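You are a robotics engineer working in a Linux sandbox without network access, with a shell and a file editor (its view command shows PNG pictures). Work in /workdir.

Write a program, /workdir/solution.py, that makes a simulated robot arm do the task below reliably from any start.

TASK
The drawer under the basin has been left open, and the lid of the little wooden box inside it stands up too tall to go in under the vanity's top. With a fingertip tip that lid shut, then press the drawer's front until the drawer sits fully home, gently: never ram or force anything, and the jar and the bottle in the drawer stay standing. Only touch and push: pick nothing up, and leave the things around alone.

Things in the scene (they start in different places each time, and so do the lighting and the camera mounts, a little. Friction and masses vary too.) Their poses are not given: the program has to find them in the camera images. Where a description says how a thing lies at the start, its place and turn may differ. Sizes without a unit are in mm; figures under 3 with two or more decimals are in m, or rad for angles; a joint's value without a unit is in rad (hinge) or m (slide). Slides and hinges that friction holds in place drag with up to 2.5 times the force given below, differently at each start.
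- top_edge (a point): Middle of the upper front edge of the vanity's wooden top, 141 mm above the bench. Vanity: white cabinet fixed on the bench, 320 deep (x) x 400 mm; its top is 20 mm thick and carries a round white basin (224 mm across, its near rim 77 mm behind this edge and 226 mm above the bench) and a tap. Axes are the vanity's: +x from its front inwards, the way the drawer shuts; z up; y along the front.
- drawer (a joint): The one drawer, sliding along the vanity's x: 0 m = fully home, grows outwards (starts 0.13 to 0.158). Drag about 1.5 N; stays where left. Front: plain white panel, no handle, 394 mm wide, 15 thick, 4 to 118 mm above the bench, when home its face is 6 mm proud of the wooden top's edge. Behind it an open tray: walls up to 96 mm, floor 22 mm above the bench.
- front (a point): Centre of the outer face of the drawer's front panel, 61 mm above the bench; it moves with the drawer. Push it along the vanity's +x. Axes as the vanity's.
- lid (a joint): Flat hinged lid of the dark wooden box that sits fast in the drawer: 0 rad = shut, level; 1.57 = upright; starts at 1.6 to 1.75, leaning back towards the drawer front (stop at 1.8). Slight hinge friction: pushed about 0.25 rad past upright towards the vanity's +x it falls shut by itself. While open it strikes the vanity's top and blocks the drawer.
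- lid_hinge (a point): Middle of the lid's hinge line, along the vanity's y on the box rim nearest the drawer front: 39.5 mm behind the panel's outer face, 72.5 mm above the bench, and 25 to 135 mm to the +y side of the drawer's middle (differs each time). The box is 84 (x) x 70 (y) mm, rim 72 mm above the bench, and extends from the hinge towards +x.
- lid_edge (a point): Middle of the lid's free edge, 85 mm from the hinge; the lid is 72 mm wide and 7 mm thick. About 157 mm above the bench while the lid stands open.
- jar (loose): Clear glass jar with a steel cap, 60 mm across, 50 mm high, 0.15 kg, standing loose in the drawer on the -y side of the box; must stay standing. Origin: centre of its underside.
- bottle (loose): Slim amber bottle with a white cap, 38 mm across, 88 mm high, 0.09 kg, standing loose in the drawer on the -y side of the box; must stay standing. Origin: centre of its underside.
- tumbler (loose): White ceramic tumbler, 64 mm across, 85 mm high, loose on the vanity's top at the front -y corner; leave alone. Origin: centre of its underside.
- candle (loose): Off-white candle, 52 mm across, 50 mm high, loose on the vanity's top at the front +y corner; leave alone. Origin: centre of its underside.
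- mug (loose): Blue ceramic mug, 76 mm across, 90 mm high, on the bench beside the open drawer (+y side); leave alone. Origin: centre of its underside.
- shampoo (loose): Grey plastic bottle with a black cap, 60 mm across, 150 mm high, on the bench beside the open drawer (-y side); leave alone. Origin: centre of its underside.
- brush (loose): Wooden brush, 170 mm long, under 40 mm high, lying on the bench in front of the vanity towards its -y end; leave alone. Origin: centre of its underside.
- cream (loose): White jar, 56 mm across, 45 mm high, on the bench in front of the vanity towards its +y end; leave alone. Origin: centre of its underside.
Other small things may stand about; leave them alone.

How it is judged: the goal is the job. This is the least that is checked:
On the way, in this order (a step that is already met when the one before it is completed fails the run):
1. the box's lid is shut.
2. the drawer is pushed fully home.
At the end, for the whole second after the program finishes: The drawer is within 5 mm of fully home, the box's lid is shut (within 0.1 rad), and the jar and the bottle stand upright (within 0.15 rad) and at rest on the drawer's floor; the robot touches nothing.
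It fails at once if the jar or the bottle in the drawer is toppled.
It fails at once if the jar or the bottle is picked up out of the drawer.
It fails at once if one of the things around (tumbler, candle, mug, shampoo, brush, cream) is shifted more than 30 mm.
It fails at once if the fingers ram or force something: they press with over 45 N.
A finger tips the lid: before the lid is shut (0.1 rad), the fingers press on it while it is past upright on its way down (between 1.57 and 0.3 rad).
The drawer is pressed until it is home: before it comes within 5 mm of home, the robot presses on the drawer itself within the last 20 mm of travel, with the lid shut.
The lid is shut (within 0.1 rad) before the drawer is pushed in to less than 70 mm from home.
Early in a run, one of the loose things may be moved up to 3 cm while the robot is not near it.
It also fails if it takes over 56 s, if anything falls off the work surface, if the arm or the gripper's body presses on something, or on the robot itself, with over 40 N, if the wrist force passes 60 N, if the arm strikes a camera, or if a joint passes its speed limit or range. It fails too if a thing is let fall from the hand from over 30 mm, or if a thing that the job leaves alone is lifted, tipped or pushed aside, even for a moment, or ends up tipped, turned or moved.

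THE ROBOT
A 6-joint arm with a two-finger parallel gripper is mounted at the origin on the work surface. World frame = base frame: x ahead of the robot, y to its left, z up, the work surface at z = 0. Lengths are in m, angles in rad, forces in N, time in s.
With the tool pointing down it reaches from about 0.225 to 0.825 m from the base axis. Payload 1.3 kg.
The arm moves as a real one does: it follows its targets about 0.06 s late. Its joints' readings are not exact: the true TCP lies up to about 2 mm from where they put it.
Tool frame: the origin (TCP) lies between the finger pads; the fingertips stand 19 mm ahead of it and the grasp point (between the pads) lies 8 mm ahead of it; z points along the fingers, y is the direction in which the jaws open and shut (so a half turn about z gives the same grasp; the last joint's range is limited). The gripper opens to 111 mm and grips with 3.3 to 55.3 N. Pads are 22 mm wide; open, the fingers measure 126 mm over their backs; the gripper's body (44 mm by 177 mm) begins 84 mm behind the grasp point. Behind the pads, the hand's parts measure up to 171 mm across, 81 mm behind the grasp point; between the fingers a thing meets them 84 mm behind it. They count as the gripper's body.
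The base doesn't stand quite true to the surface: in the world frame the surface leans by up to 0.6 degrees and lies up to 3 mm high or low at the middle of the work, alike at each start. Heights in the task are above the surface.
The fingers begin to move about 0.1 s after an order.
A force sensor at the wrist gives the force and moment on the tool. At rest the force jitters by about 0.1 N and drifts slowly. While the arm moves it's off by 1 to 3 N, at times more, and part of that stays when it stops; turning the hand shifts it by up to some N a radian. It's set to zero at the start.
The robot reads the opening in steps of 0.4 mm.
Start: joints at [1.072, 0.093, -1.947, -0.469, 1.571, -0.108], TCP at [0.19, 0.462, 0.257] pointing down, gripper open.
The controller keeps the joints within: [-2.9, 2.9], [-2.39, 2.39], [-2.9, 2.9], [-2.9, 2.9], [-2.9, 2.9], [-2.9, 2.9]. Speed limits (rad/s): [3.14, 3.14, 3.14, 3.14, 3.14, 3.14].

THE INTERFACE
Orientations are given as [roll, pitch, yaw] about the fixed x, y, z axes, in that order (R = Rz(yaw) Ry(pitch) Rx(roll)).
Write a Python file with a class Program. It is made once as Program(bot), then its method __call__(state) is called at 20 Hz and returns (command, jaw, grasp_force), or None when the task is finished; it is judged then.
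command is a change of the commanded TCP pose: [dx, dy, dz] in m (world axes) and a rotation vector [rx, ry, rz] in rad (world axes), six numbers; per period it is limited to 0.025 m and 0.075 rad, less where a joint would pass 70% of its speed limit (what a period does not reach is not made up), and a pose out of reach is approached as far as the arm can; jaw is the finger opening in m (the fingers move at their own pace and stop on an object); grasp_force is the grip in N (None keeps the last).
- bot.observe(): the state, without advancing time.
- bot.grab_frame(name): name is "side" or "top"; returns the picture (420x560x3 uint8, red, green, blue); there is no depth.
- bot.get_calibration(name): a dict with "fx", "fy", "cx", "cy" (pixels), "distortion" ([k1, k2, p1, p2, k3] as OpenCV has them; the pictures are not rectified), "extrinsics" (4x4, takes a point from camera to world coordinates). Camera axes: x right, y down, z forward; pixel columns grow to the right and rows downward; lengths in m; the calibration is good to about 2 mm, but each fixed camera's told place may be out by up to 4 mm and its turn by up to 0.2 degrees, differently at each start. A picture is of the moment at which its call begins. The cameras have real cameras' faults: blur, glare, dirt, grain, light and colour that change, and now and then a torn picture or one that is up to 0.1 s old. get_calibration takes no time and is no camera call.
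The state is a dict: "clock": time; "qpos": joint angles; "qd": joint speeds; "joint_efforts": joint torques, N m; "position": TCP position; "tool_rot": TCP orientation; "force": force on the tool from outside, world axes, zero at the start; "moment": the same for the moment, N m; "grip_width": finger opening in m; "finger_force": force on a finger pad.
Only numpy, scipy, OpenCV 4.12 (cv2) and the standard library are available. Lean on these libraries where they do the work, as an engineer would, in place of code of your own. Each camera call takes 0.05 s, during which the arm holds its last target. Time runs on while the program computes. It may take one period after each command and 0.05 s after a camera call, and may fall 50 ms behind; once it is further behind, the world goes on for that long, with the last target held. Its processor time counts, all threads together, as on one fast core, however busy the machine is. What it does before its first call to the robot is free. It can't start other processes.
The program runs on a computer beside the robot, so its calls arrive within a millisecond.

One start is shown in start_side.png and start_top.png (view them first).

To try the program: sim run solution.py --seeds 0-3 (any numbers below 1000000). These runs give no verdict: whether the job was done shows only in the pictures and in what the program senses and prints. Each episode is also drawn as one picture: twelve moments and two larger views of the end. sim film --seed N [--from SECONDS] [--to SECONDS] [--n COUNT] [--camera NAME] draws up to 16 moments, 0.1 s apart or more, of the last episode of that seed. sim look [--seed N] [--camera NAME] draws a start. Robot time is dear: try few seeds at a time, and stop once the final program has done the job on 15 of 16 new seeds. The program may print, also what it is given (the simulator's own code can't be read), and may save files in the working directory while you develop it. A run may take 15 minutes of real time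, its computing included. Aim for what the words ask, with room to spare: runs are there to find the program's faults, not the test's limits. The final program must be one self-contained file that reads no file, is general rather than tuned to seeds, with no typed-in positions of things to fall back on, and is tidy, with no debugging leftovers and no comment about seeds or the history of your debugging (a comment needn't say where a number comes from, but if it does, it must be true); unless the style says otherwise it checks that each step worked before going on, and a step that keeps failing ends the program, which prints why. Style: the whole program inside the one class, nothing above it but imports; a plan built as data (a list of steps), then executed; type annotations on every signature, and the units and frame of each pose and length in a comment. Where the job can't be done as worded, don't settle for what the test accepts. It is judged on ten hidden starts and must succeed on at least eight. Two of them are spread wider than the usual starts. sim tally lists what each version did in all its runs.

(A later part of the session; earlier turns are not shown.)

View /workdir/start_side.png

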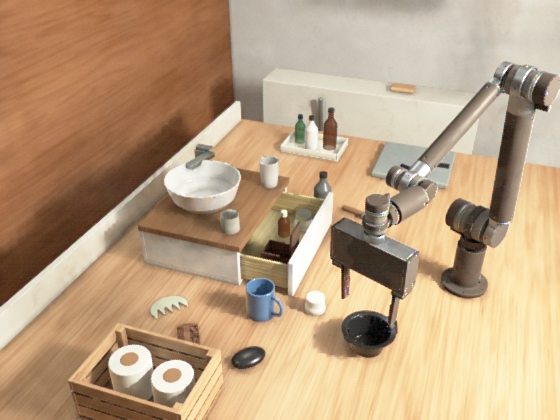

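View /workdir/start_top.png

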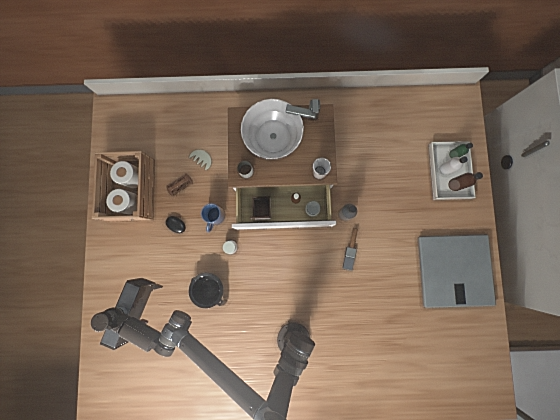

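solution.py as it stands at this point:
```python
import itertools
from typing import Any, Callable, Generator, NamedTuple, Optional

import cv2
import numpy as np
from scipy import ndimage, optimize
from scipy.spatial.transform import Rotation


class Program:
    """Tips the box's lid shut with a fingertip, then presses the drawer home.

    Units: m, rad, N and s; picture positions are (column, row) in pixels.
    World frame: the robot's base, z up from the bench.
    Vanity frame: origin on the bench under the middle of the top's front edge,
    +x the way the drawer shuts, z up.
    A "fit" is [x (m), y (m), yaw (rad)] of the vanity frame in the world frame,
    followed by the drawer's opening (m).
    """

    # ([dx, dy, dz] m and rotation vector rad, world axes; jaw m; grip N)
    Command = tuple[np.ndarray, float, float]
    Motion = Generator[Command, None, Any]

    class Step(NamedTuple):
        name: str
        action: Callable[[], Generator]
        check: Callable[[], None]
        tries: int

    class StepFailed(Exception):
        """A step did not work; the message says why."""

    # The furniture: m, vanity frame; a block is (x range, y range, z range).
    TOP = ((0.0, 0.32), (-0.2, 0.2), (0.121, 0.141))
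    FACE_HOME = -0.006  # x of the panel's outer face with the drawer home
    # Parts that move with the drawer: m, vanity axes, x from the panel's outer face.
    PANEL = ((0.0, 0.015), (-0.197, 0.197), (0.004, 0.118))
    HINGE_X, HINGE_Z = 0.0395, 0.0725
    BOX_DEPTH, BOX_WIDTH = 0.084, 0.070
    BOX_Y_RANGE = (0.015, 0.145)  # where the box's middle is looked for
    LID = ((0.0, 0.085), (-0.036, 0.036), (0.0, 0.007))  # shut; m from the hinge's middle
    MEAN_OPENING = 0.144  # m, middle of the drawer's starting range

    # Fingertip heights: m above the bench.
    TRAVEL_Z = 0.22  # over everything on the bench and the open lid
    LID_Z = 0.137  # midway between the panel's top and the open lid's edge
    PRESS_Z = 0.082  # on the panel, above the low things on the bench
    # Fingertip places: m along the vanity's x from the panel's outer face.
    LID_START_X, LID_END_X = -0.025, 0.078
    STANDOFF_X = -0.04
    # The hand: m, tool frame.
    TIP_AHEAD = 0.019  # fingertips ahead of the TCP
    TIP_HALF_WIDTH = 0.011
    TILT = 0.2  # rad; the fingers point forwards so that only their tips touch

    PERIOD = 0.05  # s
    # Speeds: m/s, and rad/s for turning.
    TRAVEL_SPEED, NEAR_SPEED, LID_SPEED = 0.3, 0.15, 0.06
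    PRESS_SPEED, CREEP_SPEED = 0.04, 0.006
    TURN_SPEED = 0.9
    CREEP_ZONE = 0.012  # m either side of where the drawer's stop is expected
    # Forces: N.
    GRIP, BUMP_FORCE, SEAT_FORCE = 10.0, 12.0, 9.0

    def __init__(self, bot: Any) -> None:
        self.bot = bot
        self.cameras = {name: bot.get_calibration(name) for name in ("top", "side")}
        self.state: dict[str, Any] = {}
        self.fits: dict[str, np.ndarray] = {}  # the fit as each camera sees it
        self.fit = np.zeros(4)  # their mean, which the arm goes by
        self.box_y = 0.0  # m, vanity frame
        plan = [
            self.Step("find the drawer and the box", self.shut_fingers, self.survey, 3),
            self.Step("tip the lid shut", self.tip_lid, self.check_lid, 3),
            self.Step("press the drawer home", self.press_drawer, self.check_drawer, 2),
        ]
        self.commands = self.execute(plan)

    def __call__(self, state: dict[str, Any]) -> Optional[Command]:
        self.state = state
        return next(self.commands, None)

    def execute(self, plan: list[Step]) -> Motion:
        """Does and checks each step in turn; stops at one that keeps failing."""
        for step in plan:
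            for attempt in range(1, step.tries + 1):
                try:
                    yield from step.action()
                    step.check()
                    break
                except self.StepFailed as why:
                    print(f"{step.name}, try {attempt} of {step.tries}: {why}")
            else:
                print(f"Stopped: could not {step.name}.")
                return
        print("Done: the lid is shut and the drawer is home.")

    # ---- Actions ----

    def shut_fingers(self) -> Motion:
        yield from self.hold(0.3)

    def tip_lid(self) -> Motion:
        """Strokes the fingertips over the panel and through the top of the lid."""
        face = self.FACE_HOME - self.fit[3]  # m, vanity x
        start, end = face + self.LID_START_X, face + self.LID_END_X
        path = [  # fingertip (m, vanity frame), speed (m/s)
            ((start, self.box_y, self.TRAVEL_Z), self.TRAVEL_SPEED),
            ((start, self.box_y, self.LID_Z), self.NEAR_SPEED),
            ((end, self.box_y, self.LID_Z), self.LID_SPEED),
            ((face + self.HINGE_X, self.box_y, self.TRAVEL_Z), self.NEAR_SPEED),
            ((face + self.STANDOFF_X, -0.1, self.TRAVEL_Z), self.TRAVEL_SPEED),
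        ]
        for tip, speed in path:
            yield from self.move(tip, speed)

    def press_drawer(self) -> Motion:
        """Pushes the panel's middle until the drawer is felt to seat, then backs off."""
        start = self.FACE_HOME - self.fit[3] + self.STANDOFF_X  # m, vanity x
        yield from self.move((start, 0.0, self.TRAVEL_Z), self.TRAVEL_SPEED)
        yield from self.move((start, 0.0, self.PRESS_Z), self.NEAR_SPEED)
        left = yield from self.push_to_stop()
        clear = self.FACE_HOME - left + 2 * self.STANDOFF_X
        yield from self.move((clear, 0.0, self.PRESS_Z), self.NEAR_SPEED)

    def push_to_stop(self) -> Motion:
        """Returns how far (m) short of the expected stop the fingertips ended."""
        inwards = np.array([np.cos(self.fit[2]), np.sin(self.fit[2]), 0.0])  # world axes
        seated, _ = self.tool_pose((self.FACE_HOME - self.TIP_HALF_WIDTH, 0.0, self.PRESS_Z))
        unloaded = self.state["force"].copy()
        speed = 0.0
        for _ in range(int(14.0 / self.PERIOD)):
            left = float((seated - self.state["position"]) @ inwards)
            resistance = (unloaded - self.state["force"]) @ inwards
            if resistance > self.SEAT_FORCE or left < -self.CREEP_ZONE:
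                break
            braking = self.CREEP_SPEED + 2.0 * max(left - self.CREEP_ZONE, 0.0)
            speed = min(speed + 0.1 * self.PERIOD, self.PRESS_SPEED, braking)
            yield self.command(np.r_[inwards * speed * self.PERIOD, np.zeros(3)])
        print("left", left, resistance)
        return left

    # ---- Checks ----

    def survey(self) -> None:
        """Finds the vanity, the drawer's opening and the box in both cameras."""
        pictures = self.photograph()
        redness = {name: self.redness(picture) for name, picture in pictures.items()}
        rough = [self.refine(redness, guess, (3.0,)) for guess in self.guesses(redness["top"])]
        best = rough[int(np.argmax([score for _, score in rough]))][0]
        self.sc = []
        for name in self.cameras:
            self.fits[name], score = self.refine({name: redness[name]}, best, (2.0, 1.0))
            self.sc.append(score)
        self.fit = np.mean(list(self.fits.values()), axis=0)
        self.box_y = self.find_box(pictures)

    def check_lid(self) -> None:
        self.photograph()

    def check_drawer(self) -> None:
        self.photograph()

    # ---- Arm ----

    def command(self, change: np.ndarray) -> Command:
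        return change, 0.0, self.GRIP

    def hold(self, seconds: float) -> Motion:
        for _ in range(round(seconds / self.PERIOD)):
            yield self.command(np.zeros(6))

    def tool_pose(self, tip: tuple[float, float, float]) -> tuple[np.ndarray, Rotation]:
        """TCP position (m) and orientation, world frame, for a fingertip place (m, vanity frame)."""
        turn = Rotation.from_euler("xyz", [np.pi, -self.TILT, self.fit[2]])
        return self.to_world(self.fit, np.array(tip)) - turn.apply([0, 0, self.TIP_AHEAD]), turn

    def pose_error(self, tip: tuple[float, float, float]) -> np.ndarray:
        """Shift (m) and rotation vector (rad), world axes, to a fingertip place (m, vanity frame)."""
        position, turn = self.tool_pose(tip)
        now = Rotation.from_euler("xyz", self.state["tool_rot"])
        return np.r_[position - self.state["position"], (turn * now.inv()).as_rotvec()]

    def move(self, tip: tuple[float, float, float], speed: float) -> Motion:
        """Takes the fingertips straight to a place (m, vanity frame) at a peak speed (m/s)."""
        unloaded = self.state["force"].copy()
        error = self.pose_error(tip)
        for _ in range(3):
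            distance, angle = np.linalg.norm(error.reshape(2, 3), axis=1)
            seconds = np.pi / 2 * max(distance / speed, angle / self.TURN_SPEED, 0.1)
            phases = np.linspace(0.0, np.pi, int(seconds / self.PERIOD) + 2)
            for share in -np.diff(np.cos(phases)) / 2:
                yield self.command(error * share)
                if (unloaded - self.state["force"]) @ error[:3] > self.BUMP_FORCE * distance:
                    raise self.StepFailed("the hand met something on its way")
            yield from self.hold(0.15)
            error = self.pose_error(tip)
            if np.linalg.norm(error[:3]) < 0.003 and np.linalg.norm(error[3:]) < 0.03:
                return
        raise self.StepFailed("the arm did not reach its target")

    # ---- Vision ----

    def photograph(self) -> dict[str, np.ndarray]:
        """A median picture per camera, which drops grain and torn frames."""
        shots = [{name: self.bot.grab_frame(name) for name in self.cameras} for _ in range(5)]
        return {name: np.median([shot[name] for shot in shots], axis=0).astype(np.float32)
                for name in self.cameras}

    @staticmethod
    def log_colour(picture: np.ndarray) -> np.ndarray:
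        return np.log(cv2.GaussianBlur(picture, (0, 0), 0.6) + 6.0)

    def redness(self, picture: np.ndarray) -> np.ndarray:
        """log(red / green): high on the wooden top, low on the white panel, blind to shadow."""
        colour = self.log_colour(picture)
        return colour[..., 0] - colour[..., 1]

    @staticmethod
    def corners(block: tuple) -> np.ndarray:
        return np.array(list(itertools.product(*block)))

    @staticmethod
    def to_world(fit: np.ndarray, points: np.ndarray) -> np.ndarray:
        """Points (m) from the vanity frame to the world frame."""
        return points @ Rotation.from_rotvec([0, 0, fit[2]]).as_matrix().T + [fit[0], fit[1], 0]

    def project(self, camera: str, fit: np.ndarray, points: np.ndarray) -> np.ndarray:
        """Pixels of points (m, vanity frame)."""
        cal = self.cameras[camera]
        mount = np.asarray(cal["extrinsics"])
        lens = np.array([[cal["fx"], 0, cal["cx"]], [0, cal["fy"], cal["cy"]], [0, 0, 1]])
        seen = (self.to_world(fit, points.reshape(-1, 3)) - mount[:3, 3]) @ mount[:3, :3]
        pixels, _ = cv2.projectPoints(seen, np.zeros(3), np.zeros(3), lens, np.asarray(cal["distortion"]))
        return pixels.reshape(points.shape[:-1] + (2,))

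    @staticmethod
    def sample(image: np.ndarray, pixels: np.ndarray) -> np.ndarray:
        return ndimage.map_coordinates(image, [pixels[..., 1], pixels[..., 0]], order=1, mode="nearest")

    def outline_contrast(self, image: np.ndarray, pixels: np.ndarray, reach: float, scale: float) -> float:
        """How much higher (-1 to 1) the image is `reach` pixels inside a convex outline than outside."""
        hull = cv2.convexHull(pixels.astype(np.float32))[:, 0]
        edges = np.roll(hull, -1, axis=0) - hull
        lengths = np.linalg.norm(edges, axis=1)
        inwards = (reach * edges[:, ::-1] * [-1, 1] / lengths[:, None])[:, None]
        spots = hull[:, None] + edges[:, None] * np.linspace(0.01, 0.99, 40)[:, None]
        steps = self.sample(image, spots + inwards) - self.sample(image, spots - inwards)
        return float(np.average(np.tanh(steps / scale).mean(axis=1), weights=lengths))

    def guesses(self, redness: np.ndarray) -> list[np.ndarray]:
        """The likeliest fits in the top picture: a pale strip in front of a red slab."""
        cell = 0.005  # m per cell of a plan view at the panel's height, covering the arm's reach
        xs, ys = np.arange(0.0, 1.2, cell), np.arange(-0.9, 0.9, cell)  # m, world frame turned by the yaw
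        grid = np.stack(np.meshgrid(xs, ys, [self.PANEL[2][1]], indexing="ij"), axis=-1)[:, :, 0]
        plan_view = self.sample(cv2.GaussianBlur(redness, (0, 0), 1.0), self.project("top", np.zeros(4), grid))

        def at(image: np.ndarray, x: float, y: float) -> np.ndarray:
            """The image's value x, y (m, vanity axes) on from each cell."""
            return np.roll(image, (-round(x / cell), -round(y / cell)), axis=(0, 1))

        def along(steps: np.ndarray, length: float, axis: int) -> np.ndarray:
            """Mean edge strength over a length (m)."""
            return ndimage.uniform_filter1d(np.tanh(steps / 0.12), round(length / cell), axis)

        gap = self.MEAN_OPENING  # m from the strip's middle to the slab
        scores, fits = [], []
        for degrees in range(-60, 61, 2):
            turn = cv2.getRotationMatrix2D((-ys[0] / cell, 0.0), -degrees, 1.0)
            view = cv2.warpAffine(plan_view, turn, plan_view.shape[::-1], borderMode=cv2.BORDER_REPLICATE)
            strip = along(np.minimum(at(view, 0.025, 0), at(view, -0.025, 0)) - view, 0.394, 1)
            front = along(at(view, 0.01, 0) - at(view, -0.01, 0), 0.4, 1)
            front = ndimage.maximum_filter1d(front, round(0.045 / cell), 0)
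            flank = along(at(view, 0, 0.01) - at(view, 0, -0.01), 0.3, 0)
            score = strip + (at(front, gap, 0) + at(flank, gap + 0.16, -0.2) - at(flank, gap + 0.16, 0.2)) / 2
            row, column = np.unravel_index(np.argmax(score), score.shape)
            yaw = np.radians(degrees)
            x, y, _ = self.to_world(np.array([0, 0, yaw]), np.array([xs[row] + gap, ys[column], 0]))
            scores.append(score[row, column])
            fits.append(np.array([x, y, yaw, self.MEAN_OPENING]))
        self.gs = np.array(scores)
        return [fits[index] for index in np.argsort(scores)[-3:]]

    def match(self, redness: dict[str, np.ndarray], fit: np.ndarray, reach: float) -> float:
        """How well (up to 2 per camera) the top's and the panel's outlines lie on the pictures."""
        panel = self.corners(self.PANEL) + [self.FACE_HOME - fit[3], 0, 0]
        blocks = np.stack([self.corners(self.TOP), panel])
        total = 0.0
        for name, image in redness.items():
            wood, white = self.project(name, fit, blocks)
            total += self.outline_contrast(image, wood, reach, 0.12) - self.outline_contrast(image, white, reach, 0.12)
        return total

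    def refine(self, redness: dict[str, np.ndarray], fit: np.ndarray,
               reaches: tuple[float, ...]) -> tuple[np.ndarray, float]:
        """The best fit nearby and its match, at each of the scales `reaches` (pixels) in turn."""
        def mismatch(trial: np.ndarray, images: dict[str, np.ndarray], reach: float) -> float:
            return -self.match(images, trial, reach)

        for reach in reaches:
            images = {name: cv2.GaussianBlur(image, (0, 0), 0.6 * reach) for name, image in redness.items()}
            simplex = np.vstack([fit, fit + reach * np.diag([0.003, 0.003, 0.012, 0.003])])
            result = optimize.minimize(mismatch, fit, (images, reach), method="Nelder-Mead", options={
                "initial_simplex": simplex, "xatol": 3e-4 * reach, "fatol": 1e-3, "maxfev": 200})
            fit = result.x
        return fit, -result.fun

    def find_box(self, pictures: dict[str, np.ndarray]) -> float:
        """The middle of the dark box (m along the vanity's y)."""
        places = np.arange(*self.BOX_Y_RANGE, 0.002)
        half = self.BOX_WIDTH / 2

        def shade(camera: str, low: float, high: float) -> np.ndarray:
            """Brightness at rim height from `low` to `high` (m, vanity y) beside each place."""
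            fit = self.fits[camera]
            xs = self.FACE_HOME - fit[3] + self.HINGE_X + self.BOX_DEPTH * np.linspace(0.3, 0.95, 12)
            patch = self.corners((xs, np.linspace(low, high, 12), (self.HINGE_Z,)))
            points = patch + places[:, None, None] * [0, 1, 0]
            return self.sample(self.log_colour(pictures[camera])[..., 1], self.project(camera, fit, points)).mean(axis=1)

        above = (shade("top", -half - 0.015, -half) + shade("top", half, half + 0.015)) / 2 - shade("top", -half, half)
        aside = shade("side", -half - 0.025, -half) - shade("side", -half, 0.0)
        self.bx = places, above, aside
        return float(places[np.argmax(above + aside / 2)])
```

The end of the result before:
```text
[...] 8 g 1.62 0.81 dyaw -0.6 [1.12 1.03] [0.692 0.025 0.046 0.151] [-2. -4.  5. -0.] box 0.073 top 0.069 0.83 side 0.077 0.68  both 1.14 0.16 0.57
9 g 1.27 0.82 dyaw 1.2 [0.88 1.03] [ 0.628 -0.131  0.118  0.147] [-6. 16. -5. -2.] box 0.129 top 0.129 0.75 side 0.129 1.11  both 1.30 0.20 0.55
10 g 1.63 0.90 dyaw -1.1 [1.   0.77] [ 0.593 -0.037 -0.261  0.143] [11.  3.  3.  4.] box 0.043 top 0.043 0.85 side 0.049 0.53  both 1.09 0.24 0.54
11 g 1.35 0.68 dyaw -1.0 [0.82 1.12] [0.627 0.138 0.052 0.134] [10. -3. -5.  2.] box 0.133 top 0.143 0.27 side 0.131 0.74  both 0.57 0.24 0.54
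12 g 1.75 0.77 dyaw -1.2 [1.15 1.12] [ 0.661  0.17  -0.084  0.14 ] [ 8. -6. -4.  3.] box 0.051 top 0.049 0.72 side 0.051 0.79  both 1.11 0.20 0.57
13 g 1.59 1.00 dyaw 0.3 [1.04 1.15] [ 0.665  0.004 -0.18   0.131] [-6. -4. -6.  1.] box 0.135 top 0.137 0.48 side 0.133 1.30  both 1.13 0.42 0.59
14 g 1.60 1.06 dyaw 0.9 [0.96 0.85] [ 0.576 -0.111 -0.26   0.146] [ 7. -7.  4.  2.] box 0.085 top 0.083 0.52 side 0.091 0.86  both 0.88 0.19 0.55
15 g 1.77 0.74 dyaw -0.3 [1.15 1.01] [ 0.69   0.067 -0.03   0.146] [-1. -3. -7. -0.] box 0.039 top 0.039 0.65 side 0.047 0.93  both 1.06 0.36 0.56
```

```bash
cd /workdir; cat > wrap.txt <<'E'

import pickle as _p, time as _t
_Base=Program
class Program(_Base):
    def __init__(s,bot):
        s.log=[];s.pics=[];super().__init__(bot)
    def photograph(s):
        p=super().photograph();s.pics.append({k:v.astype(np.uint8) for k,v in p.items()});return p
    def __call__(s,st):
        c=super().__call__(st)
        s.log.append(np.r_[st['clock'],st['position'],st['force'],st['qpos'],c[0][:3] if c else np.zeros(3)])
        if c is None:
            fn='data/r%d.pkl'%_t.time_ns();print('FILE',fn,s.fit.round(3),round(s.box_y,3))
            _p.dump(dict(log=np.array(s.log),pics=s.pics,cams=s.cameras,fits=s.fits,fit=s.fit,box_y=s.box_y),open(fn,'wb'))
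        return c
E
cat > dev.sh <<'E'
cat solution.py wrap.txt $2 > dev.py
sim run dev.py --seeds $1 | tee out.txt
awk -v t="${3:-run}" '/^seed/{s=$2+0} /FILE/{system("mv "$2" data/"t s".pkl")}' out.txt
E
bash dev.sh 0-1
```

```text
seed 0: ran (35.8 s, 0.4 s of it while the program computed)
  peaks (forces smoothed over 0.04 s; joint_speed as a share of its limit): {'wrist_N': 12.34, 'joint_speed': 0.31}
  printed:
    left -0.003535346420553461 9.956305816560327
    press the drawer home, try 1 of 2: the arm did not reach its target
    left -0.003470877818959314 9.77912752295225
    press the drawer home, try 2 of 2: the hand met something on its way
    Stopped: could not press the drawer home.
    FILE data/r1799216367512176909.pkl [ 0.627 -0.026  0.004  0.152] 0.131
seed 1: ran (23.93 s, 0.48 s of it while the program computed)
  peaks (forces smoothed over 0.04 s; joint_speed as a share of its limit): {'wrist_N': 11.54, 'joint_speed': 0.28}
  printed:
    left -0.004209430066675939 9.77339810561488
    Done: the lid is shut and the drawer is home.
    FILE data/r1799216361027217842.pkl [0.589 0.131 0.396 0.135] 0.077
seed 0 drawn, picture: /workdir/pics/film_18_0.png
seed 1 drawn, picture: /workdir/pics/film_18_1.png
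2 run
```

View /workdir/pics/film_18_0.png

```bash
cd /workdir; python3 -c "
import pickle,numpy as np
np.set_printoptions(suppress=True,linewidth=200,precision=1)
d=pickle.load(open('data/run0.pkl','rb'));L=d['log']
cmd=L[0,1:4]+np.cumsum(L[:,13:16],0)
for i in range(0,min(len(L),560),4): print('%.2f'%L[i,0],L[i,1:4]*1e3,L[i,4:7],(cmd[i]-L[i,1:4])*1e3)
"
```

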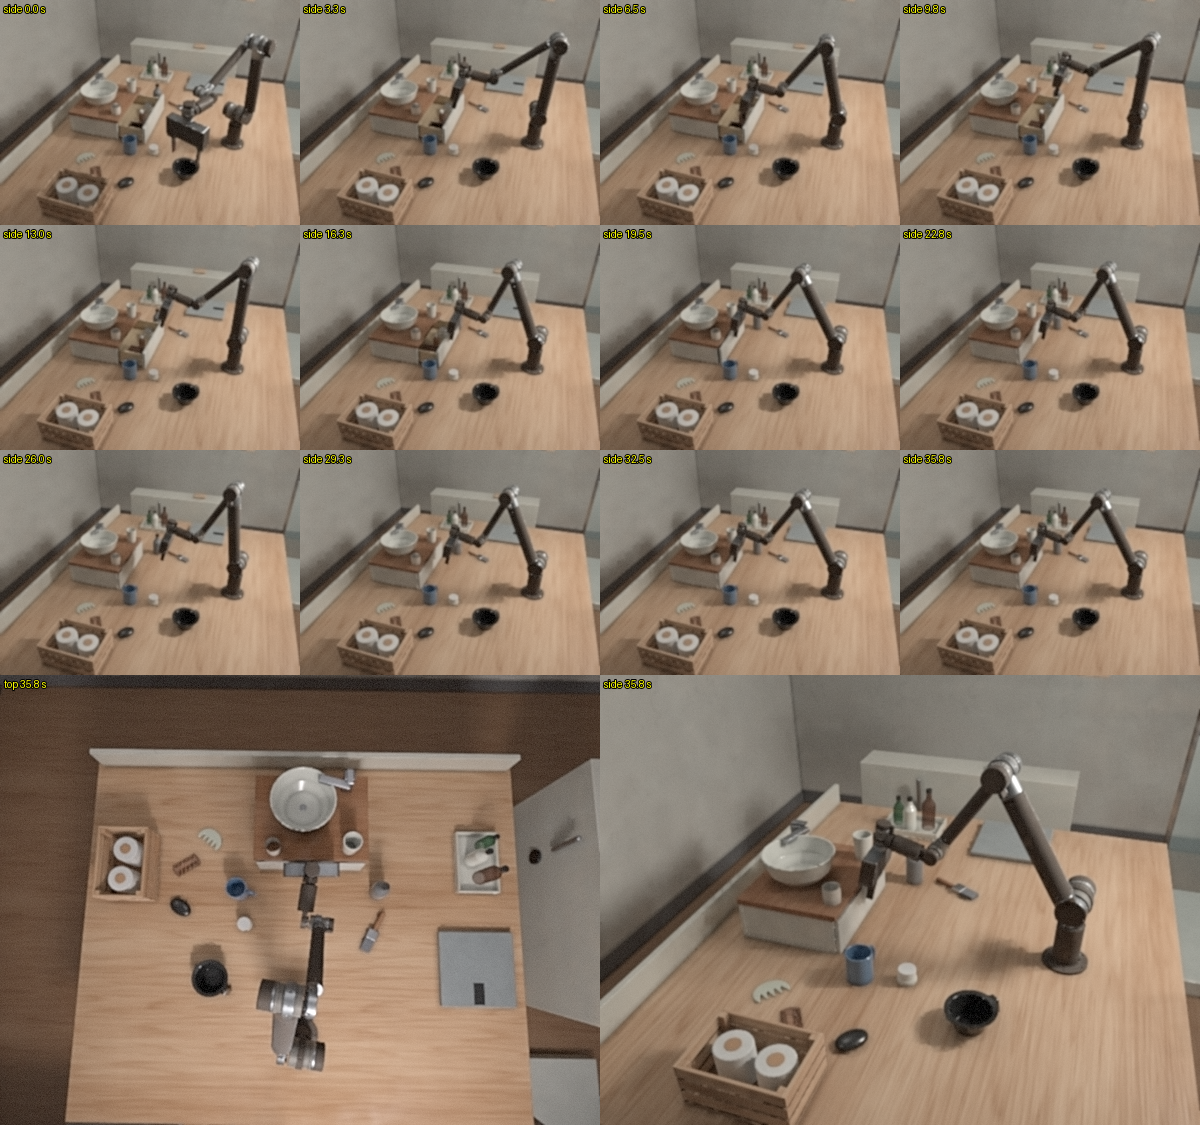

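```text
0.00 [189.  458.1 252.8] [0. 0. 0.] [0. 0. 0.]
0.20 [189.1 458.1 252.8] [-0.1  0.  -0. ] [-0.  0. -0.]
1.30 [189.  458.  252.9] [-0.3 -0.1 -0.3] [ 2.7 -3.6 -0.3]
1.50 [192.4 453.2 256.2] [-0.8  1.8 -0.2] [ 10.7 -14.9  -4.2]
1.70 [211.3 430.6 256. ] [-0.1  0.4 -0.1] [ 11.5 -20.1  -5.1]
1.90 [235.3 397.6 254.9] [ 0.9 -0.2  0. ] [ 14.  -24.5  -5.4]
2.10 [264.6 356.6 253.4] [0.  0.2 1.2] [ 16.2 -27.8  -5.8]
2.30 [297.5 310.4 251.7] [0.7 1.3 1.3] [ 17.2 -29.3  -6. ]
2.50 [331.7 262.3 249.9] [ 0.2 -0.7 -0.7] [ 16.9 -28.9  -6.1]
2.70 [364.5 215.5 249.1] [ 1.   0.4 -1.3] [ 15.4 -26.4  -7.1]
2.90 [394.1 173.4 249.9] [ 1.9 -2.   0.9] [ 12.4 -21.7  -9.4]
3.10 [417.1 136.  246.8] [ 2.9 -0.1  1. ] [  9.1 -12.1  -7.4]
3.30 [431.5 113.9 243.4] [ 1.6 -2.  -0.1] [ 6.2 -6.2 -4.7]
3.50 [440.3 107.  243.2] [ 1.6 -1.1  0. ] [-0.  -3.  -4.6]
3.70 [441.1 109.4 243.1] [ 1.2 -1.2  0.4] [-1.2 -7.9 -6.7]
3.90 [440.9 106.3 239.6] [ 1.5 -1.7 -0.7] [-1.4 -7.4 -5.4]
4.10 [441.5 104.3 239.1] [ 1.5 -1.3  1. ] [ -2.   -5.4 -10.6]
4.30 [443.1 103.5 226.8] [ 1.7 -1.7  0.7] [ -3.9  -4.8 -20.3]
4.50 [442.9 102.9 199.7] [ 1.5 -1.3 -0.3] [ -4.   -4.5 -21.9]
4.70 [442.6 102.6 172.2] [ 1.1 -2.3  0.4] [ -3.9  -4.3 -16.3]
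4.90 [442.  102.4 157. ] [ 1.7 -1.6  0.1] [-3.3 -4.2 -6.7]
5.10 [441.  102.4 155.5] [ 0.9 -1.3 -0.2] [-2.  -4.2 -5.2]
5.30 [440.8 102.4 154.7] [ 1.6 -1.7  0. ] [ 0.9 -4.1 -4.4]
5.50 [443.5 102.3 153.6] [ 0.8 -1.8  0.5] [ 3.5 -4.  -3.4]
5.70 [451.3 102.5 154.5] [ 1.4 -1.7  0.6] [ 3.4 -4.  -4.2]
5.90 [460.3 102.7 154.7] [ 1.5 -2.2  0.9] [ 3.8 -4.  -4.5]
6.10 [470.6 103.  154.8] [ 1.6 -0.7  0.4] [ 4.3 -4.1 -4.6]
6.30 [481.9 103.2 154.8] [ 0.2 -2.   0.7] [ 4.7 -4.1 -4.6]
6.50 [493.8 103.4 154.8] [ 0.2 -1.6  0.4] [ 4.6 -4.  -4.7]
6.70 [505.3 103.6 154.6] [ 2.4 -1.3  0.7] [ 4.4 -4.1 -4.4]
6.90 [516.4 103.9 154.8] [ 1.  -1.2  1.5] [ 3.6 -4.1 -4.6]
7.10 [525.9 104.1 154.7] [ 1.5 -1.   0.8] [ 2.8 -4.1 -4.6]
7.30 [533.5 104.2 154.7] [ 1.5 -1.4  0. ] [ 1.6 -4.1 -4.6]
7.50 [538.8 104.3 154.7] [ 1.6 -1.3  0.4] [ 0.4 -4.2 -4.6]
7.70 [541.6 104.4 154.7] [ 1.7 -1.   0.1] [-1.  -4.2 -4.6]
7.90 [542.  104.4 154.7] [ 1.7 -1.   0.2] [-1.6 -4.2 -4.1]
8.10 [539.5 104.  154.3] [ 1.4 -1.1 -0.8] [-4.4 -3.9  8. ]
8.30 [534.  103.5 176.6] [ 2.3 -1.8  0.6] [-9.1 -3.4  8.9]
8.50 [522.6 102.4 202.7] [ 1.4 -1.1  0.5] [-9.1 -2.3  8.4]
8.70 [510.3 102.  223.8] [ 1.1 -2.2  0.7] [-4.8 -1.9  5.6]
8.90 [505.2 102.9 237.3] [ 1.3 -1.7  0.5] [-1.8 -2.8 -3.3]
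9.10 [504.6 103.8 238. ] [ 1.1 -1.4  0.4] [-2.3 -7.1 -4. ]
9.30 [502.   95.2 241.7] [ 1.6 -1.6 -0. ] [ -8.5 -24.1  -7.7]
9.50 [489.3  57.8 240.8] [ 0.8 -0.7  0.8] [-11.2 -32.2  -6.6]
9.70 [472.2   5.8 241.3] [ 1.9 -0.7 -0.1] [-12.7 -34.9  -6.9]
9.90 [453.9 -52.2 242.5] [ 0.  -0.3 -0.3] [-12.  -28.5  -7.9]
10.10 [ 437.1 -102.3  242.6] [ 2.1 -2.4  0.4] [ -7.6 -15.   -7.9]
10.30 [ 428.  -127.3  242.4] [ 1.4 -2.4  0.9] [-3.  -3.2 -7.6]
10.50 [ 426.4 -128.4  240.8] [ 1.5 -1.1  0.6] [-1.4 -0.1 -6.1]
11.20 [ 425.7 -109.7  237.4] [-0.  -1.1 -0.6] [-0.9 22.7 -3.5]
11.40 [425.5 -55.2 236.1] [ 1.6 -2.2 -0.8] [-1.  18.  -3.4]
11.60 [425.5 -20.5 235.7] [ 1.3 -0.5  0.3] [-1.  -8.7 -3.1]
11.80 [425.4 -23.4 236.5] [ 1.5 -1.1  0.4] [ -0.9 -11.   -1.8]
12.00 [425.  -31.1 238.5] [ 1.7 -1.5 -0. ] [-0.4 -4.2 -3.5]
12.20 [425.1 -31.4 238.6] [ 1.6 -1.8  0.6] [ 0.4  0.9 -3.4]
12.40 [425.4 -28.  238.6] [ 1.  -1.1  0.4] [ 0.  -2.5 -3.8]
12.60 [427.9 -27.1 240.2] [ 1.8 -0.4  1.5] [ -2.5  -3.3 -14.9]
12.80 [429.2 -26.7 225.7] [ 1.  -0.9  0.5] [ -3.6  -3.6 -20.8]
13.00 [429.6 -26.5 201.1] [ 1.7 -2.3  0.8] [ -4.   -3.6 -23.8]
13.20 [430.  -26.3 171.6] [ 1.1 -1.3  1.1] [ -4.3  -3.6 -23.9]
13.40 [430.3 -26.1 142.7] [ 1.8 -1.2  0.1] [ -4.5  -3.6 -21.2]
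13.60 [430.5 -26.  119.5] [ 1.4 -1.1 -0.7] [ -4.7  -3.6 -16. ]
13.80 [430.1 -25.8 106.2] [ 1.2 -2.1  0.8] [-4.3 -3.7 -9.1]
14.00 [428.5 -25.4 103. ] [ 1.2 -0.9  0.9] [-3.1 -4.3 -6.2]
14.20 [425.5 -25.1 100.3] [ 1.2 -1.1  0.4] [-2.4 -6.  -5.5]
14.40 [424.8 -25.6  99.6] [ 1.5 -1.5  0.4] [-0.9 -5.5 -4.8]
14.60 [424.7 -25.9  98.4] [ 0.9 -1.1  0.4] [ 3.6 -5.2 -3.6]
14.80 [432.2 -27.7  98.9] [ 1.4 -1.3  0.8] [ 3.9 -3.4 -4.1]
15.00 [441.  -28.3  99.3] [ 1.  -1.6  0.1] [ 3.1 -2.8 -4.5]
15.20 [449.3 -27.4  99.3] [ 1.4 -1.6  0.4] [ 2.9 -3.6 -4.6]
15.40 [457.2 -26.9  99.2] [-2.2 -1.3  3.8] [ 3.  -4.  -4.5]
15.60 [464.9 -26.9  99.2] [-0.4 -1.9  2.2] [ 3.2 -4.1 -4.4]
15.80 [473.1 -26.9  99.2] [-0.8 -1.   1.8] [ 3.  -4.  -4.4]
16.00 [481.2 -26.9  99.2] [-1.2 -1.3  2.2] [ 2.9 -4.  -4.5]
16.20 [489.3 -26.8  99.3] [-1.  -1.9  1.1] [ 2.8 -4.  -4.5]
16.40 [497.3 -26.8  99.3] [-1.9 -2.   1.8] [ 2.8 -4.  -4.5]
16.60 [505.3 -26.8  99.3] [-1.2 -1.6  1.4] [ 2.8 -4.  -4.5]
16.80 [513.3 -26.8  99.3] [-0.7 -1.2  1.2] [ 2.8 -4.  -4.5]
17.00 [521.3 -26.8  99.3] [-1.  -1.8  1.3] [ 2.8 -3.9 -4.5]
17.20 [529.3 -26.8  99.3] [-0.8 -1.8  0.9] [ 2.8 -3.9 -4.6]
17.40 [537.4 -26.8  99.3] [-1.3 -1.6  0.9] [ 2.8 -3.9 -4.6]
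17.60 [545.4 -26.7  99.3] [-1.2 -1.1  0.1] [ 2.8 -3.9 -4.6]
17.80 [553.4 -26.7  99.4] [-0.9 -1.4  1.7] [ 2.7 -3.9 -4.6]
18.00 [561.4 -26.7  99.4] [-1.5 -1.   1. ] [ 2.7 -3.9 -4.6]
18.20 [569.4 -26.6  99.4] [-1.4 -2.4  0.4] [ 2.7 -3.9 -4.6]
18.40 [577.4 -26.6  99.4] [-0.9 -1.6  1.4] [ 2.7 -3.9 -4.6]
18.60 [584.8 -26.6  99.4] [-1.3 -1.5  1. ] [ 1.3 -3.9 -4.6]
18.80 [589.7 -26.6  99.4] [-0.9 -1.4  1.1] [ 0.3 -3.9 -4.6]
19.00 [592.6 -26.6  99.4] [-0.8 -2.7  0.8] [-0.3 -3.9 -4.6]
19.20 [594.4 -26.6  99.4] [-0.9 -2.3  1.1] [-0.7 -3.9 -4.6]
19.40 [595.7 -26.6  99.4] [-0.9 -2.5  0.5] [-0.8 -3.9 -4.7]
19.60 [596.9 -26.6  99.4] [-0.5 -2.1  0.8] [-0.8 -3.9 -4.7]
19.80 [598.1 -26.5  99.4] [-0.8 -2.2  1. ] [-0.8 -3.9 -4.7]
20.00 [599.3 -26.5  99.4] [-0.6 -2.4  1. ] [-0.8 -3.9 -4.7]
20.20 [600.5 -26.5  99.4] [-0.7 -2.6  1.2] [-0.8 -3.9 -4.7]
20.40 [601.7 -26.5  99.4] [-0.8 -2.8  1.1] [-0.8 -3.9 -4.7]
20.60 [602.9 -26.5  99.4] [-0.3 -2.9  0.9] [-0.8 -3.9 -4.7]
20.80 [604.1 -26.5  99.4] [-0.7 -3.1  1. ] [-0.8 -3.9 -4.7]
21.00 [605.3 -26.5  99.4] [-1.  -3.2  1. ] [-0.8 -3.9 -4.7]
21.20 [606.5 -26.5  99.4] [-0.7 -3.2  1.2] [-0.8 -4.  -4.7]
21.40 [607.7 -26.5  99.4] [-0.8 -2.9  1.1] [-0.8 -4.  -4.7]
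21.60 [608.9 -26.4  99.5] [-0.6 -3.1  0.9] [-0.8 -4.  -4.7]
21.80 [609.8 -26.5  99.4] [-3.1 -3.   2.6] [-0.5 -3.9 -4.6]
22.00 [610.  -26.5  99.3] [-8.6 -2.7  6.6] [-0.5 -3.9 -4.5]
22.20 [608.8 -23.6  98.6] [ 3.  -1.2 -0.1] [-15.8  -6.9  -3.5]
22.40 [585.2 -11.9  97.1] [1.3 1.7 0.3] [-20.1 -18.6  -1.4]
22.60 [558.2 -16.1  97.7] [-0.2 -0.8  1.2] [-14.  -14.4  -1.7]
22.80 [545.  -18.3  99.1] [ 1.2 -0.6  0.1] [ -3.7 -12.2  -3. ]
23.00 [543.  -24.3 100.4] [ 0.9 -1.1  0.5] [ -4.5 -10.4  -3.7]
23.20 [539.7 -33.  101.6] [ 0.5 -1.   0.4] [-1.6 -2.4 -4.7]
23.40 [539.5 -33.9 101.6] [ 1.4 -1.8  0.7] [-0.   6.1 -5.7]
23.60 [540.6 -18.4 101.7] [2.5 1.6 0.6] [-1.9 -9.5 -4.9]
23.80 [535.2 -24.7 108.1] [ 3.3 -0.4 -0.6] [-14.2  -4.5   9.9]
24.00 [508.5 -27.4 140.7] [ 1.1 -1.6  0.3] [-21.6  -4.4  18. ]
24.20 [471.9 -30.1 186. ] [ 1.2 -1.1  0.8] [-21.1  -4.4  15.8]
24.40 [440.6 -32.4 224.6] [ 0.7 -1.   0.7] [-12.7  -3.8   4.5]
24.60 [427.5 -33.2 239.8] [ 1.2 -1.   1.4] [-2.8 -3.3 -6.9]
24.80 [426.3 -32.1 238.2] [ 0.7 -1.2  0.8] [-2.1  0.8 -5.2]
25.00 [425.6 -27.7 237.4] [ 1.3 -1.4  0.3] [-1.4 -2.7 -4.5]
25.20 [424.8 -26.8 236.3] [ 1.6 -1.5  0.3] [-0.6 -3.6 -9.7]
25.40 [425.2 -26.2 225.9] [ 1.1 -0.9  0.8] [ -1.   -4.1 -17. ]
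25.60 [425.4 -26.  203.6] [ 2.2 -2.3 -0.2] [ -1.2  -4.2 -20.7]
25.80 [425.6 -25.8 175.3] [ 0.7 -1.5 -0.1] [ -1.4  -4.3 -21.8]
26.00 [425.8 -25.6 146.2] [ 0.6 -1.4  0.7] [ -1.5  -4.3 -20. ]
26.20 [426.  -25.5 121.6] [ 0.9 -1.9 -0.9] [ -1.6  -4.4 -15.6]
26.40 [426.1 -25.4 106.1] [ 1.9 -2.2  0.3] [-1.7 -4.4 -9.5]
26.60 [426.1 -25.6 101.6] [ 1.2 -1.3  0.6] [-1.7 -4.3 -5.5]
26.80 [426.  -25.4 100.9] [ 1.1 -1.6  0.5] [ 0.9 -4.4 -4.7]
27.00 [429.2 -25.2 100.1] [ 0.7 -1.6  0.8] [ 4.3 -4.6 -3.9]
27.20 [438.1 -25.4 100.6] [ 0.8 -1.4  0.7] [ 3.3 -4.3 -4.4]
27.40 [446.5 -25.5 100.7] [ 1.5 -1.2  0.6] [ 2.9 -4.2 -4.5]
27.60 [454.6 -25.5 100.8] [ 1.2 -0.9  0.8] [ 2.8 -4.2 -4.6]
27.80 [462.7 -25.5 100.8] [ 1.5 -0.8  0.5] [ 2.7 -4.2 -4.6]
28.00 [470.7 -25.4 100.8] [ 1.5 -1.2  0.6] [ 2.7 -4.2 -4.6]
28.20 [478.7 -25.4 100.8] [ 1.  -1.2  0.1] [ 2.7 -4.2 -4.6]
28.40 [486.7 -25.4 100.8] [ 1.3 -1.4  0.9] [ 2.7 -4.2 -4.6]
28.60 [494.7 -25.3 100.8] [ 1.7 -1.4 -0.4] [ 2.7 -4.2 -4.6]
28.80 [502.7 -25.3 100.8] [ 1.4 -1.4  0.8] [ 2.7 -4.2 -4.6]
29.00 [510.7 -25.3 100.8] [ 2.  -1.4  1.1] [ 2.7 -4.2 -4.6]
29.20 [518.7 -25.3 100.8] [ 1.3 -2.1  0.4] [ 2.7 -4.2 -4.6]
```

```bash
cd /workdir; python3 - <<'E'
s=open('solution.py').read()
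a=s.index('        unloaded = self.state["force"].copy()\n        error = self.pose_error');b=s.index('    # ---- Vision')
s=s[:a]+'''        error = self.pose_error(tip)
        for _ in range(3):
            distance, angle = np.linalg.norm(error.reshape(2, 3), axis=1)
            seconds = max(1.875 * distance / speed, 1.875 * angle / self.TURN_SPEED, 0.6)
            phase = np.linspace(0.0, 1.0, int(seconds / self.PERIOD) + 2)
            for share in np.diff(np.polyval([6, -15, 10, 0, 0, 0], phase)):  # least jerk
                yield self.command(error * share)
                if -self.state["force"] @ error[:3] > self.BUMP_FORCE * distance:
                    raise self.StepFailed("the hand met something on its way")
            yield from self.hold(0.3)
            error = self.pose_error(tip)
            if np.linalg.norm(error[:3]) < 0.008 and np.linalg.norm(error[3:]) < 0.05:
                return
        raise self.StepFailed("the arm did not reach its target")

'''+s[b:]
s=s.replace("0.3, 0.15, 0.06","0.28, 0.12, 0.07")
open('solution.py','w').write(s)
E
bash dev.sh 9-11
cat > vw.py <<'E'
import pickle,cv2,numpy as np,sys
from solution import Program
class Bot:
    def __init__(s,d): s.d=d
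    def get_calibration(s,n): return s.d['cams'][n]
def load(f):
    d=pickle.load(open(f,'rb'));p=Program(Bot(d));p.fits=d['fits'];p.fit=d['fit'];p.box_y=d['box_y'];return d,p
if __name__=='__main__':
  R=[]
  for n in sys.argv[1:]:
    d,p=load(f'data/{n}.pkl');row=[]
    for c in('top','side'):
        ctr=p.project(c,p.fits[c],np.array([[-.07,p.box_y*.6,.09]]))[0];z=4
        M=np.array([[z,0,160-z*ctr[0]],[0,z,160-z*ctr[1]]])
        for k in(0,1,-1):
            I=cv2.warpAffine(d['pics'][k][c][...,::-1],M,(320,320),flags=cv2.INTER_CUBIC);row.append(np.clip(I*(150./d['pics'][k][c].mean()),0,255).astype(np.uint8))
    R.append(np.hstack(row))
  cv2.imwrite('pics/v.png',np.vstack(R))
E
python3 vw.py run0 run1 run9 run10 run11
cat > trk.py <<'E'
import pickle,numpy as np,sys
np.set_printoptions(suppress=True,linewidth=200,precision=1)
for n in sys.argv[1:]:
    d=pickle.load(open(f'data/{n}.pkl','rb'));L=d['log']
    cmd=np.array([.19,.462,.257])+np.cumsum(L[:,13:16],0)
    e=(L[2:,1:4]-cmd[:-2])*1e3
    print(n,' '.join('%.0f:%.0f'%(L[i,0],abs(e[i:i+20]).max()) for i in range(0,len(e),20)))
E
python3 trk.py run1 run9 run10 run11
```

View /workdir/pics/v.png

```text
seed 9: ran (27.77 s, 0.42 s of it while the program computed)
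  peaks (forces smoothed over 0.04 s; joint_speed as a share of its limit): {'wrist_N': 12.62, 'joint_speed': 0.24}
  printed:
    left 0.0006635716084246795 9.306155729816448
    Done: the lid is shut and the drawer is home.
    FILE data/r1799216425303897266.pkl [ 0.631 -0.131  0.115  0.15 ] 0.129
seed 10: ran (26.95 s, 0.4 s of it while the program computed)
  peaks (forces smoothed over 0.04 s; joint_speed as a share of its limit): {'wrist_N': 11.75, 'joint_speed': 0.24}
  printed:
    left -0.0023354660340050245 9.921947835417907
    Done: the lid is shut and the drawer is home.
    FILE data/r1799216425401124229.pkl [ 0.593 -0.037 -0.26   0.143] 0.043
seed 11: ran (26.07 s, 0.42 s of it while the program computed)
  peaks (forces smoothed over 0.04 s; joint_speed as a share of its limit): {'wrist_N': 11.9, 'joint_speed': 0.21}
  printed:
    left 0.00024186073690020323 9.373669681943566
    Done: the lid is shut and the drawer is home.
    FILE data/r1799216423866008585.pkl [0.627 0.138 0.052 0.134] 0.131
seed 9 drawn, picture: /workdir/pics/film_21_9.png
seed 10 drawn, picture: /workdir/pics/film_21_10.png
seed 11 drawn, picture: /workdir/pics/film_21_11.png
3 run
run1 0:4 2:5 3:5 4:1 5:2 6:0 7:4 8:4 9:9 10:7 11:4 12:2 13:2 14:1 15:0 16:0 17:0 18:0 19:1 20:6 21:5
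run9 0:4 2:2 3:5 4:6 5:5 6:2 7:2 8:0 9:0 10:4 11:2 12:7 13:4 14:7 15:4 16:1 17:2 18:1 19:0 20:0 21:1 22:1 23:1 24:4 25:2
run10 0:4 2:1 3:5 4:2 5:5 6:2 7:1 8:0 9:4 10:2 11:8 12:4 13:6 14:4 15:2 16:2 17:1 18:0 19:0 20:0 21:0 22:0 23:5 24:3
run11 0:4 2:5 3:7 4:5 5:1 6:2 7:0 8:2 9:5 10:8 11:5 12:5 13:7 14:2 15:1 16:2 17:0 18:0 19:0 20:0 21:1 22:4 23:3
```

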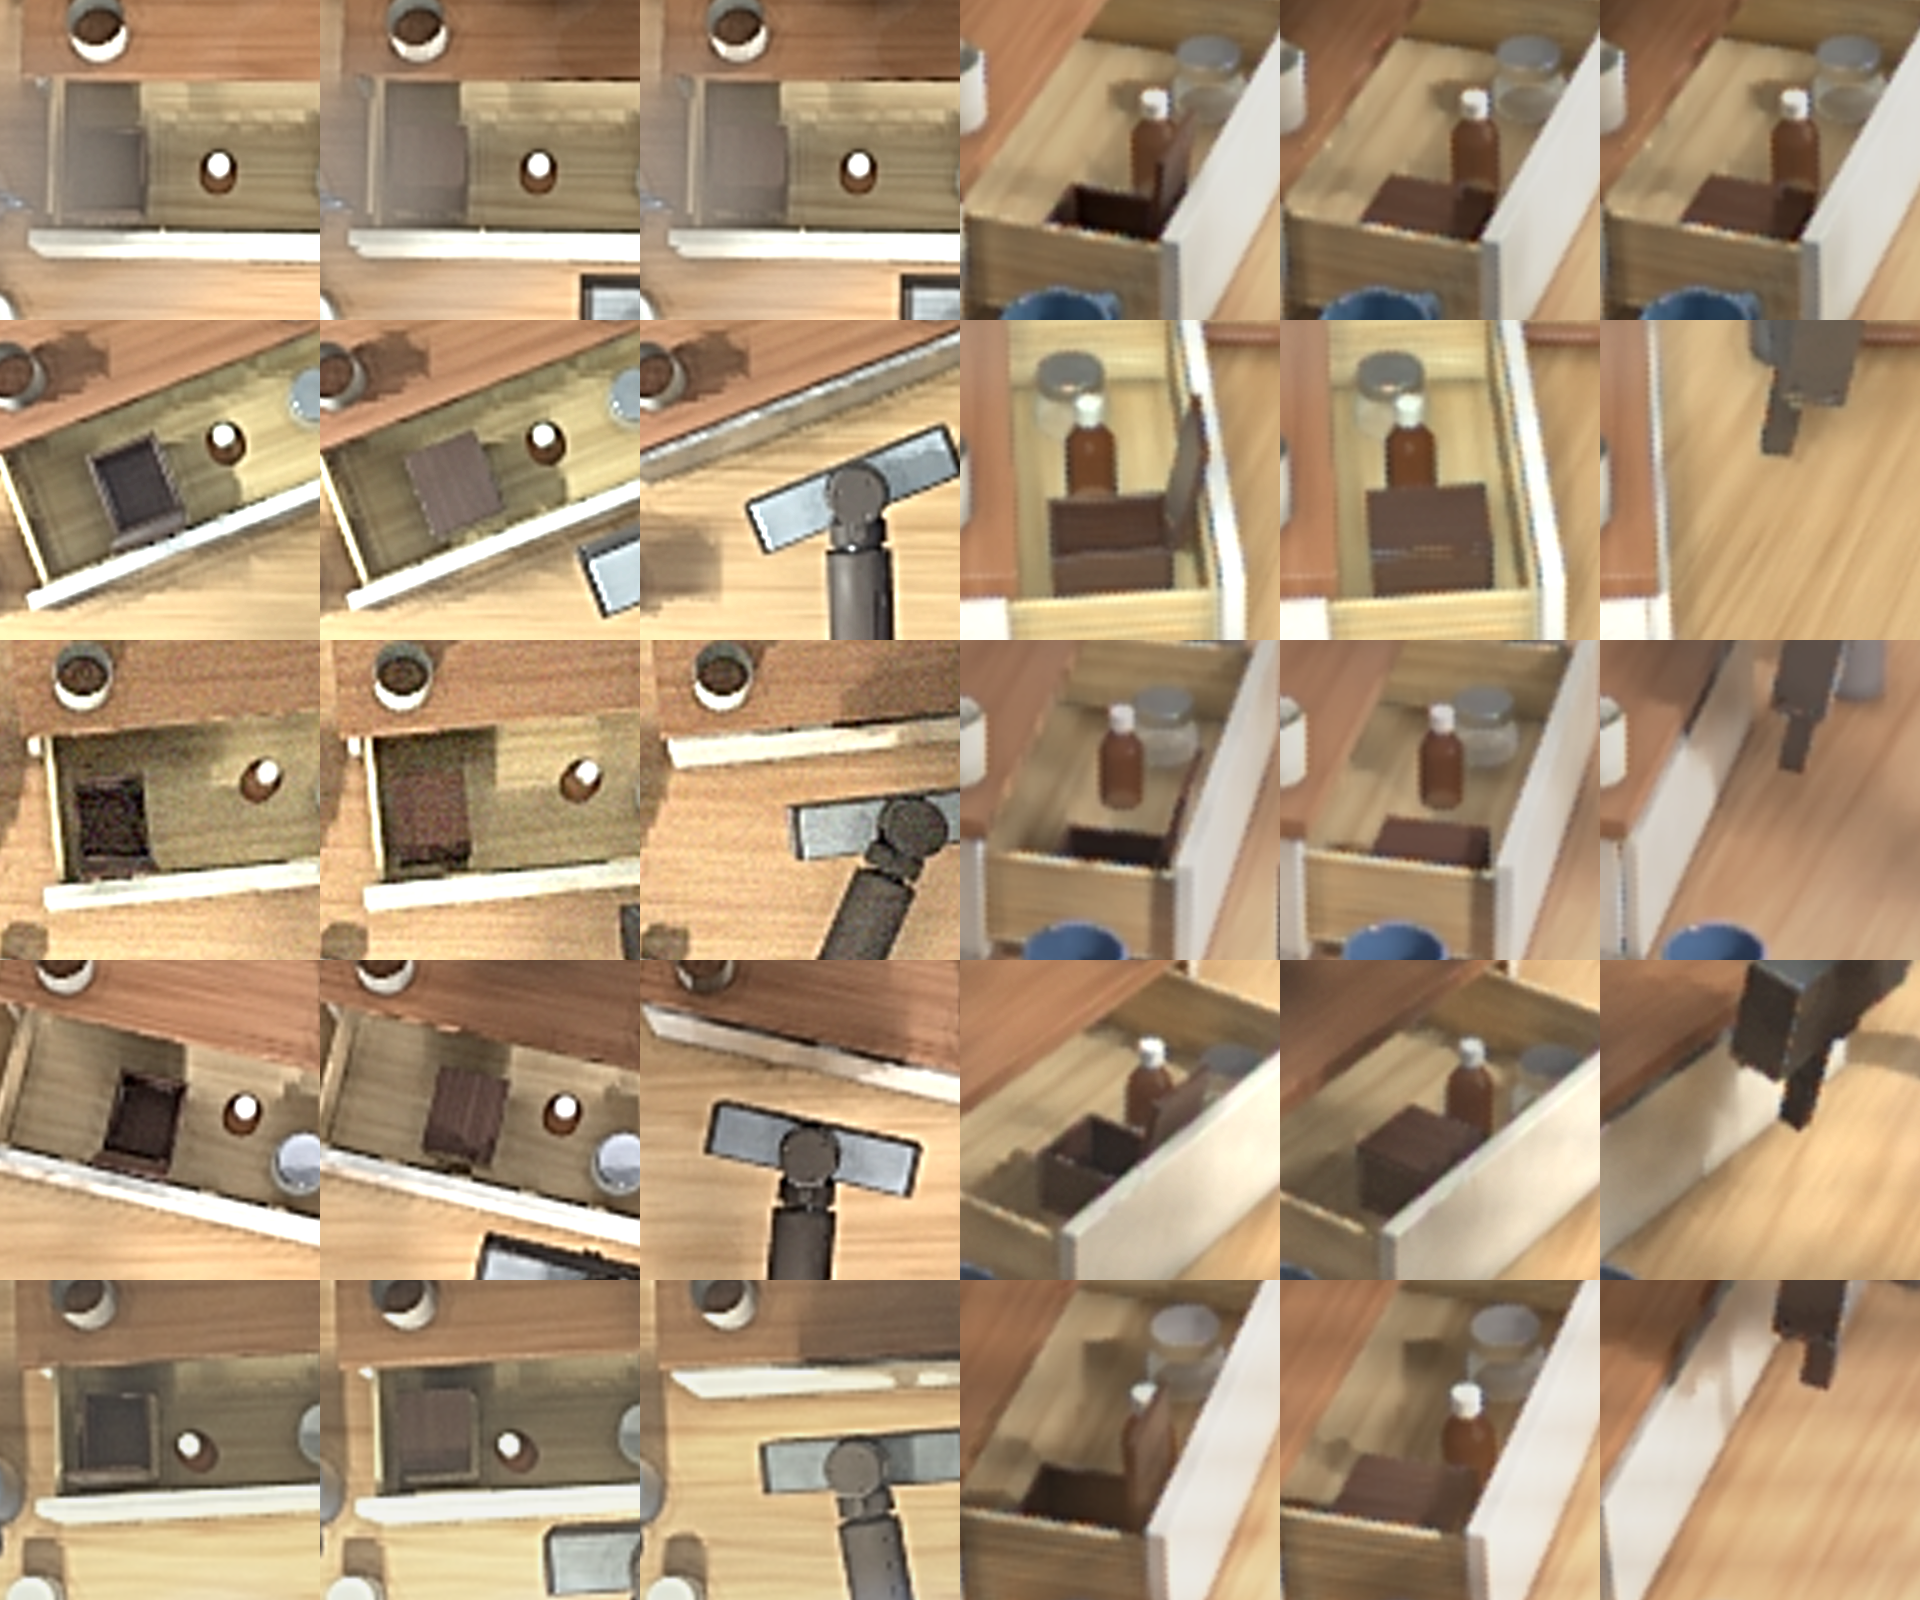

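```bash
cd /workdir; cat > miss.txt <<'E'
_B2=Program
class Program(_B2):
    LID_Z=0.19
    def execute(s,plan): return super().execute([plan[0],plan[1]._replace(tries=1)])
E
bash dev.sh 2-4 miss.txt miss | grep -v picture
cat > lidm.py <<'E'
import numpy as np,glob,cv2
from vw import load
from scipy.spatial.transform import Rotation
for f in sorted(glob.glob('data/miss*.pkl')+glob.glob('data/run*.pkl')):
    d,p=load(f);out=[]
    for c in('top','side'):
        fit=p.fits[c];h=np.array([p.FACE_HOME-fit[3]+p.HINGE_X,p.box_y,p.HINGE_Z])
        D=(p.log_colour(d['pics'][1][c].astype(np.float32))-p.log_colour(d['pics'][0][c].astype(np.float32))).mean(2)
        g=lambda P:p.sample(D,p.project(c,fit,P+h))
        ref=np.median(g(p.corners((np.linspace(-.06,.2,25),np.linspace(-.13,.13,25),(0,)))))
        op=g(p.corners((np.linspace(.025,.075,10),np.linspace(-.027,.027 if c=='top' else 0,10),(0,))))-ref
        st=g(p.corners(((-.008,),np.linspace(-.03,.03,10),np.linspace(.05,.08,10))))-ref
        out.append('%s ref %.2f/%.2f open %.2f stand %.2f'%(c,ref,np.median(D),op.mean(),abs(st).mean()))
    s=''
    if len(d['pics'])>2:
      for c in('top','side'):
        R={c:cv2.GaussianBlur(p.redness(d['pics'][-1][c].astype(np.float32)),(0,0),.6)};ds=np.arange(-.01,.17,.001)
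        m=np.array([p.match(R,np.r_[p.fits[c][:3],x],1.) for x in ds]);s+=' %s d=%.0f %.2f'%(c,ds[m.argmax()]*1e3,m.max()-np.median(m))
    print(f,*out,s)
E
python3 lidm.py
```

```text
seed 2: ran (13.36 s, 0.51 s of it while the program computed)
  peaks (forces smoothed over 0.04 s; joint_speed as a share of its limit): {'wrist_N': 1.1, 'joint_speed': 0.18}
  printed:
    Done: the lid is shut and the drawer is home.
    FILE data/r1799216988822961383.pkl [ 0.633  0.038 -0.287  0.147] 0.109
seed 3: ran (13.18 s, 0.28 s of it while the program computed)
  peaks (forces smoothed over 0.04 s; joint_speed as a share of its limit): {'wrist_N': 1.48, 'joint_speed': 0.21}
  printed:
    Done: the lid is shut and the drawer is home.
    FILE data/r1799216988590367587.pkl [ 0.591 -0.068 -0.253  0.131] 0.077
seed 4: ran (13.51 s, 0.36 s of it while the program computed)
  peaks (forces smoothed over 0.04 s; joint_speed as a share of its limit): {'wrist_N': 1.17, 'joint_speed': 0.22}
  printed:
    Done: the lid is shut and the drawer is home.
    FILE data/r1799216989771868102.pkl [ 0.656  0.004 -0.546  0.143] 0.067
3 run
data/miss2.pkl top ref -0.04/-0.03 open 0.00 stand 0.05 side ref 0.00/0.00 open -0.00 stand 0.01 
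data/miss3.pkl top ref -0.04/-0.02 open 0.03 stand 0.06 side ref -0.04/-0.03 open 0.03 stand 0.02 
data/miss4.pkl top ref -0.06/-0.04 open 0.02 stand 0.01 side ref -0.01/-0.01 open -0.03 stand 0.03 
data/run0.pkl top ref -0.01/0.00 open 0.10 stand 0.04 side ref -0.01/-0.01 open 1.09 stand 0.17 
data/run1.pkl top ref -0.03/-0.03 open 0.41 stand 0.31 side ref -0.01/-0.01 open 0.23 stand 0.09  top d=5 0.49 side d=1 0.45
data/run10.pkl top ref -0.05/-0.02 open 0.61 stand 0.38 side ref -0.05/-0.02 open 0.39 stand 0.08  top d=-0 0.49 side d=3 0.34
data/run11.pkl top ref 0.07/-0.01 open 0.20 stand 0.26 side ref 0.04/-0.02 open 0.61 stand 0.30  top d=4 0.53 side d=3 0.48
data/run9.pkl top ref 0.03/-0.01 open 0.58 stand 0.47 side ref 0.07/-0.02 open 0.68 stand 0.11  top d=7 0.51 side d=-2 0.41
```

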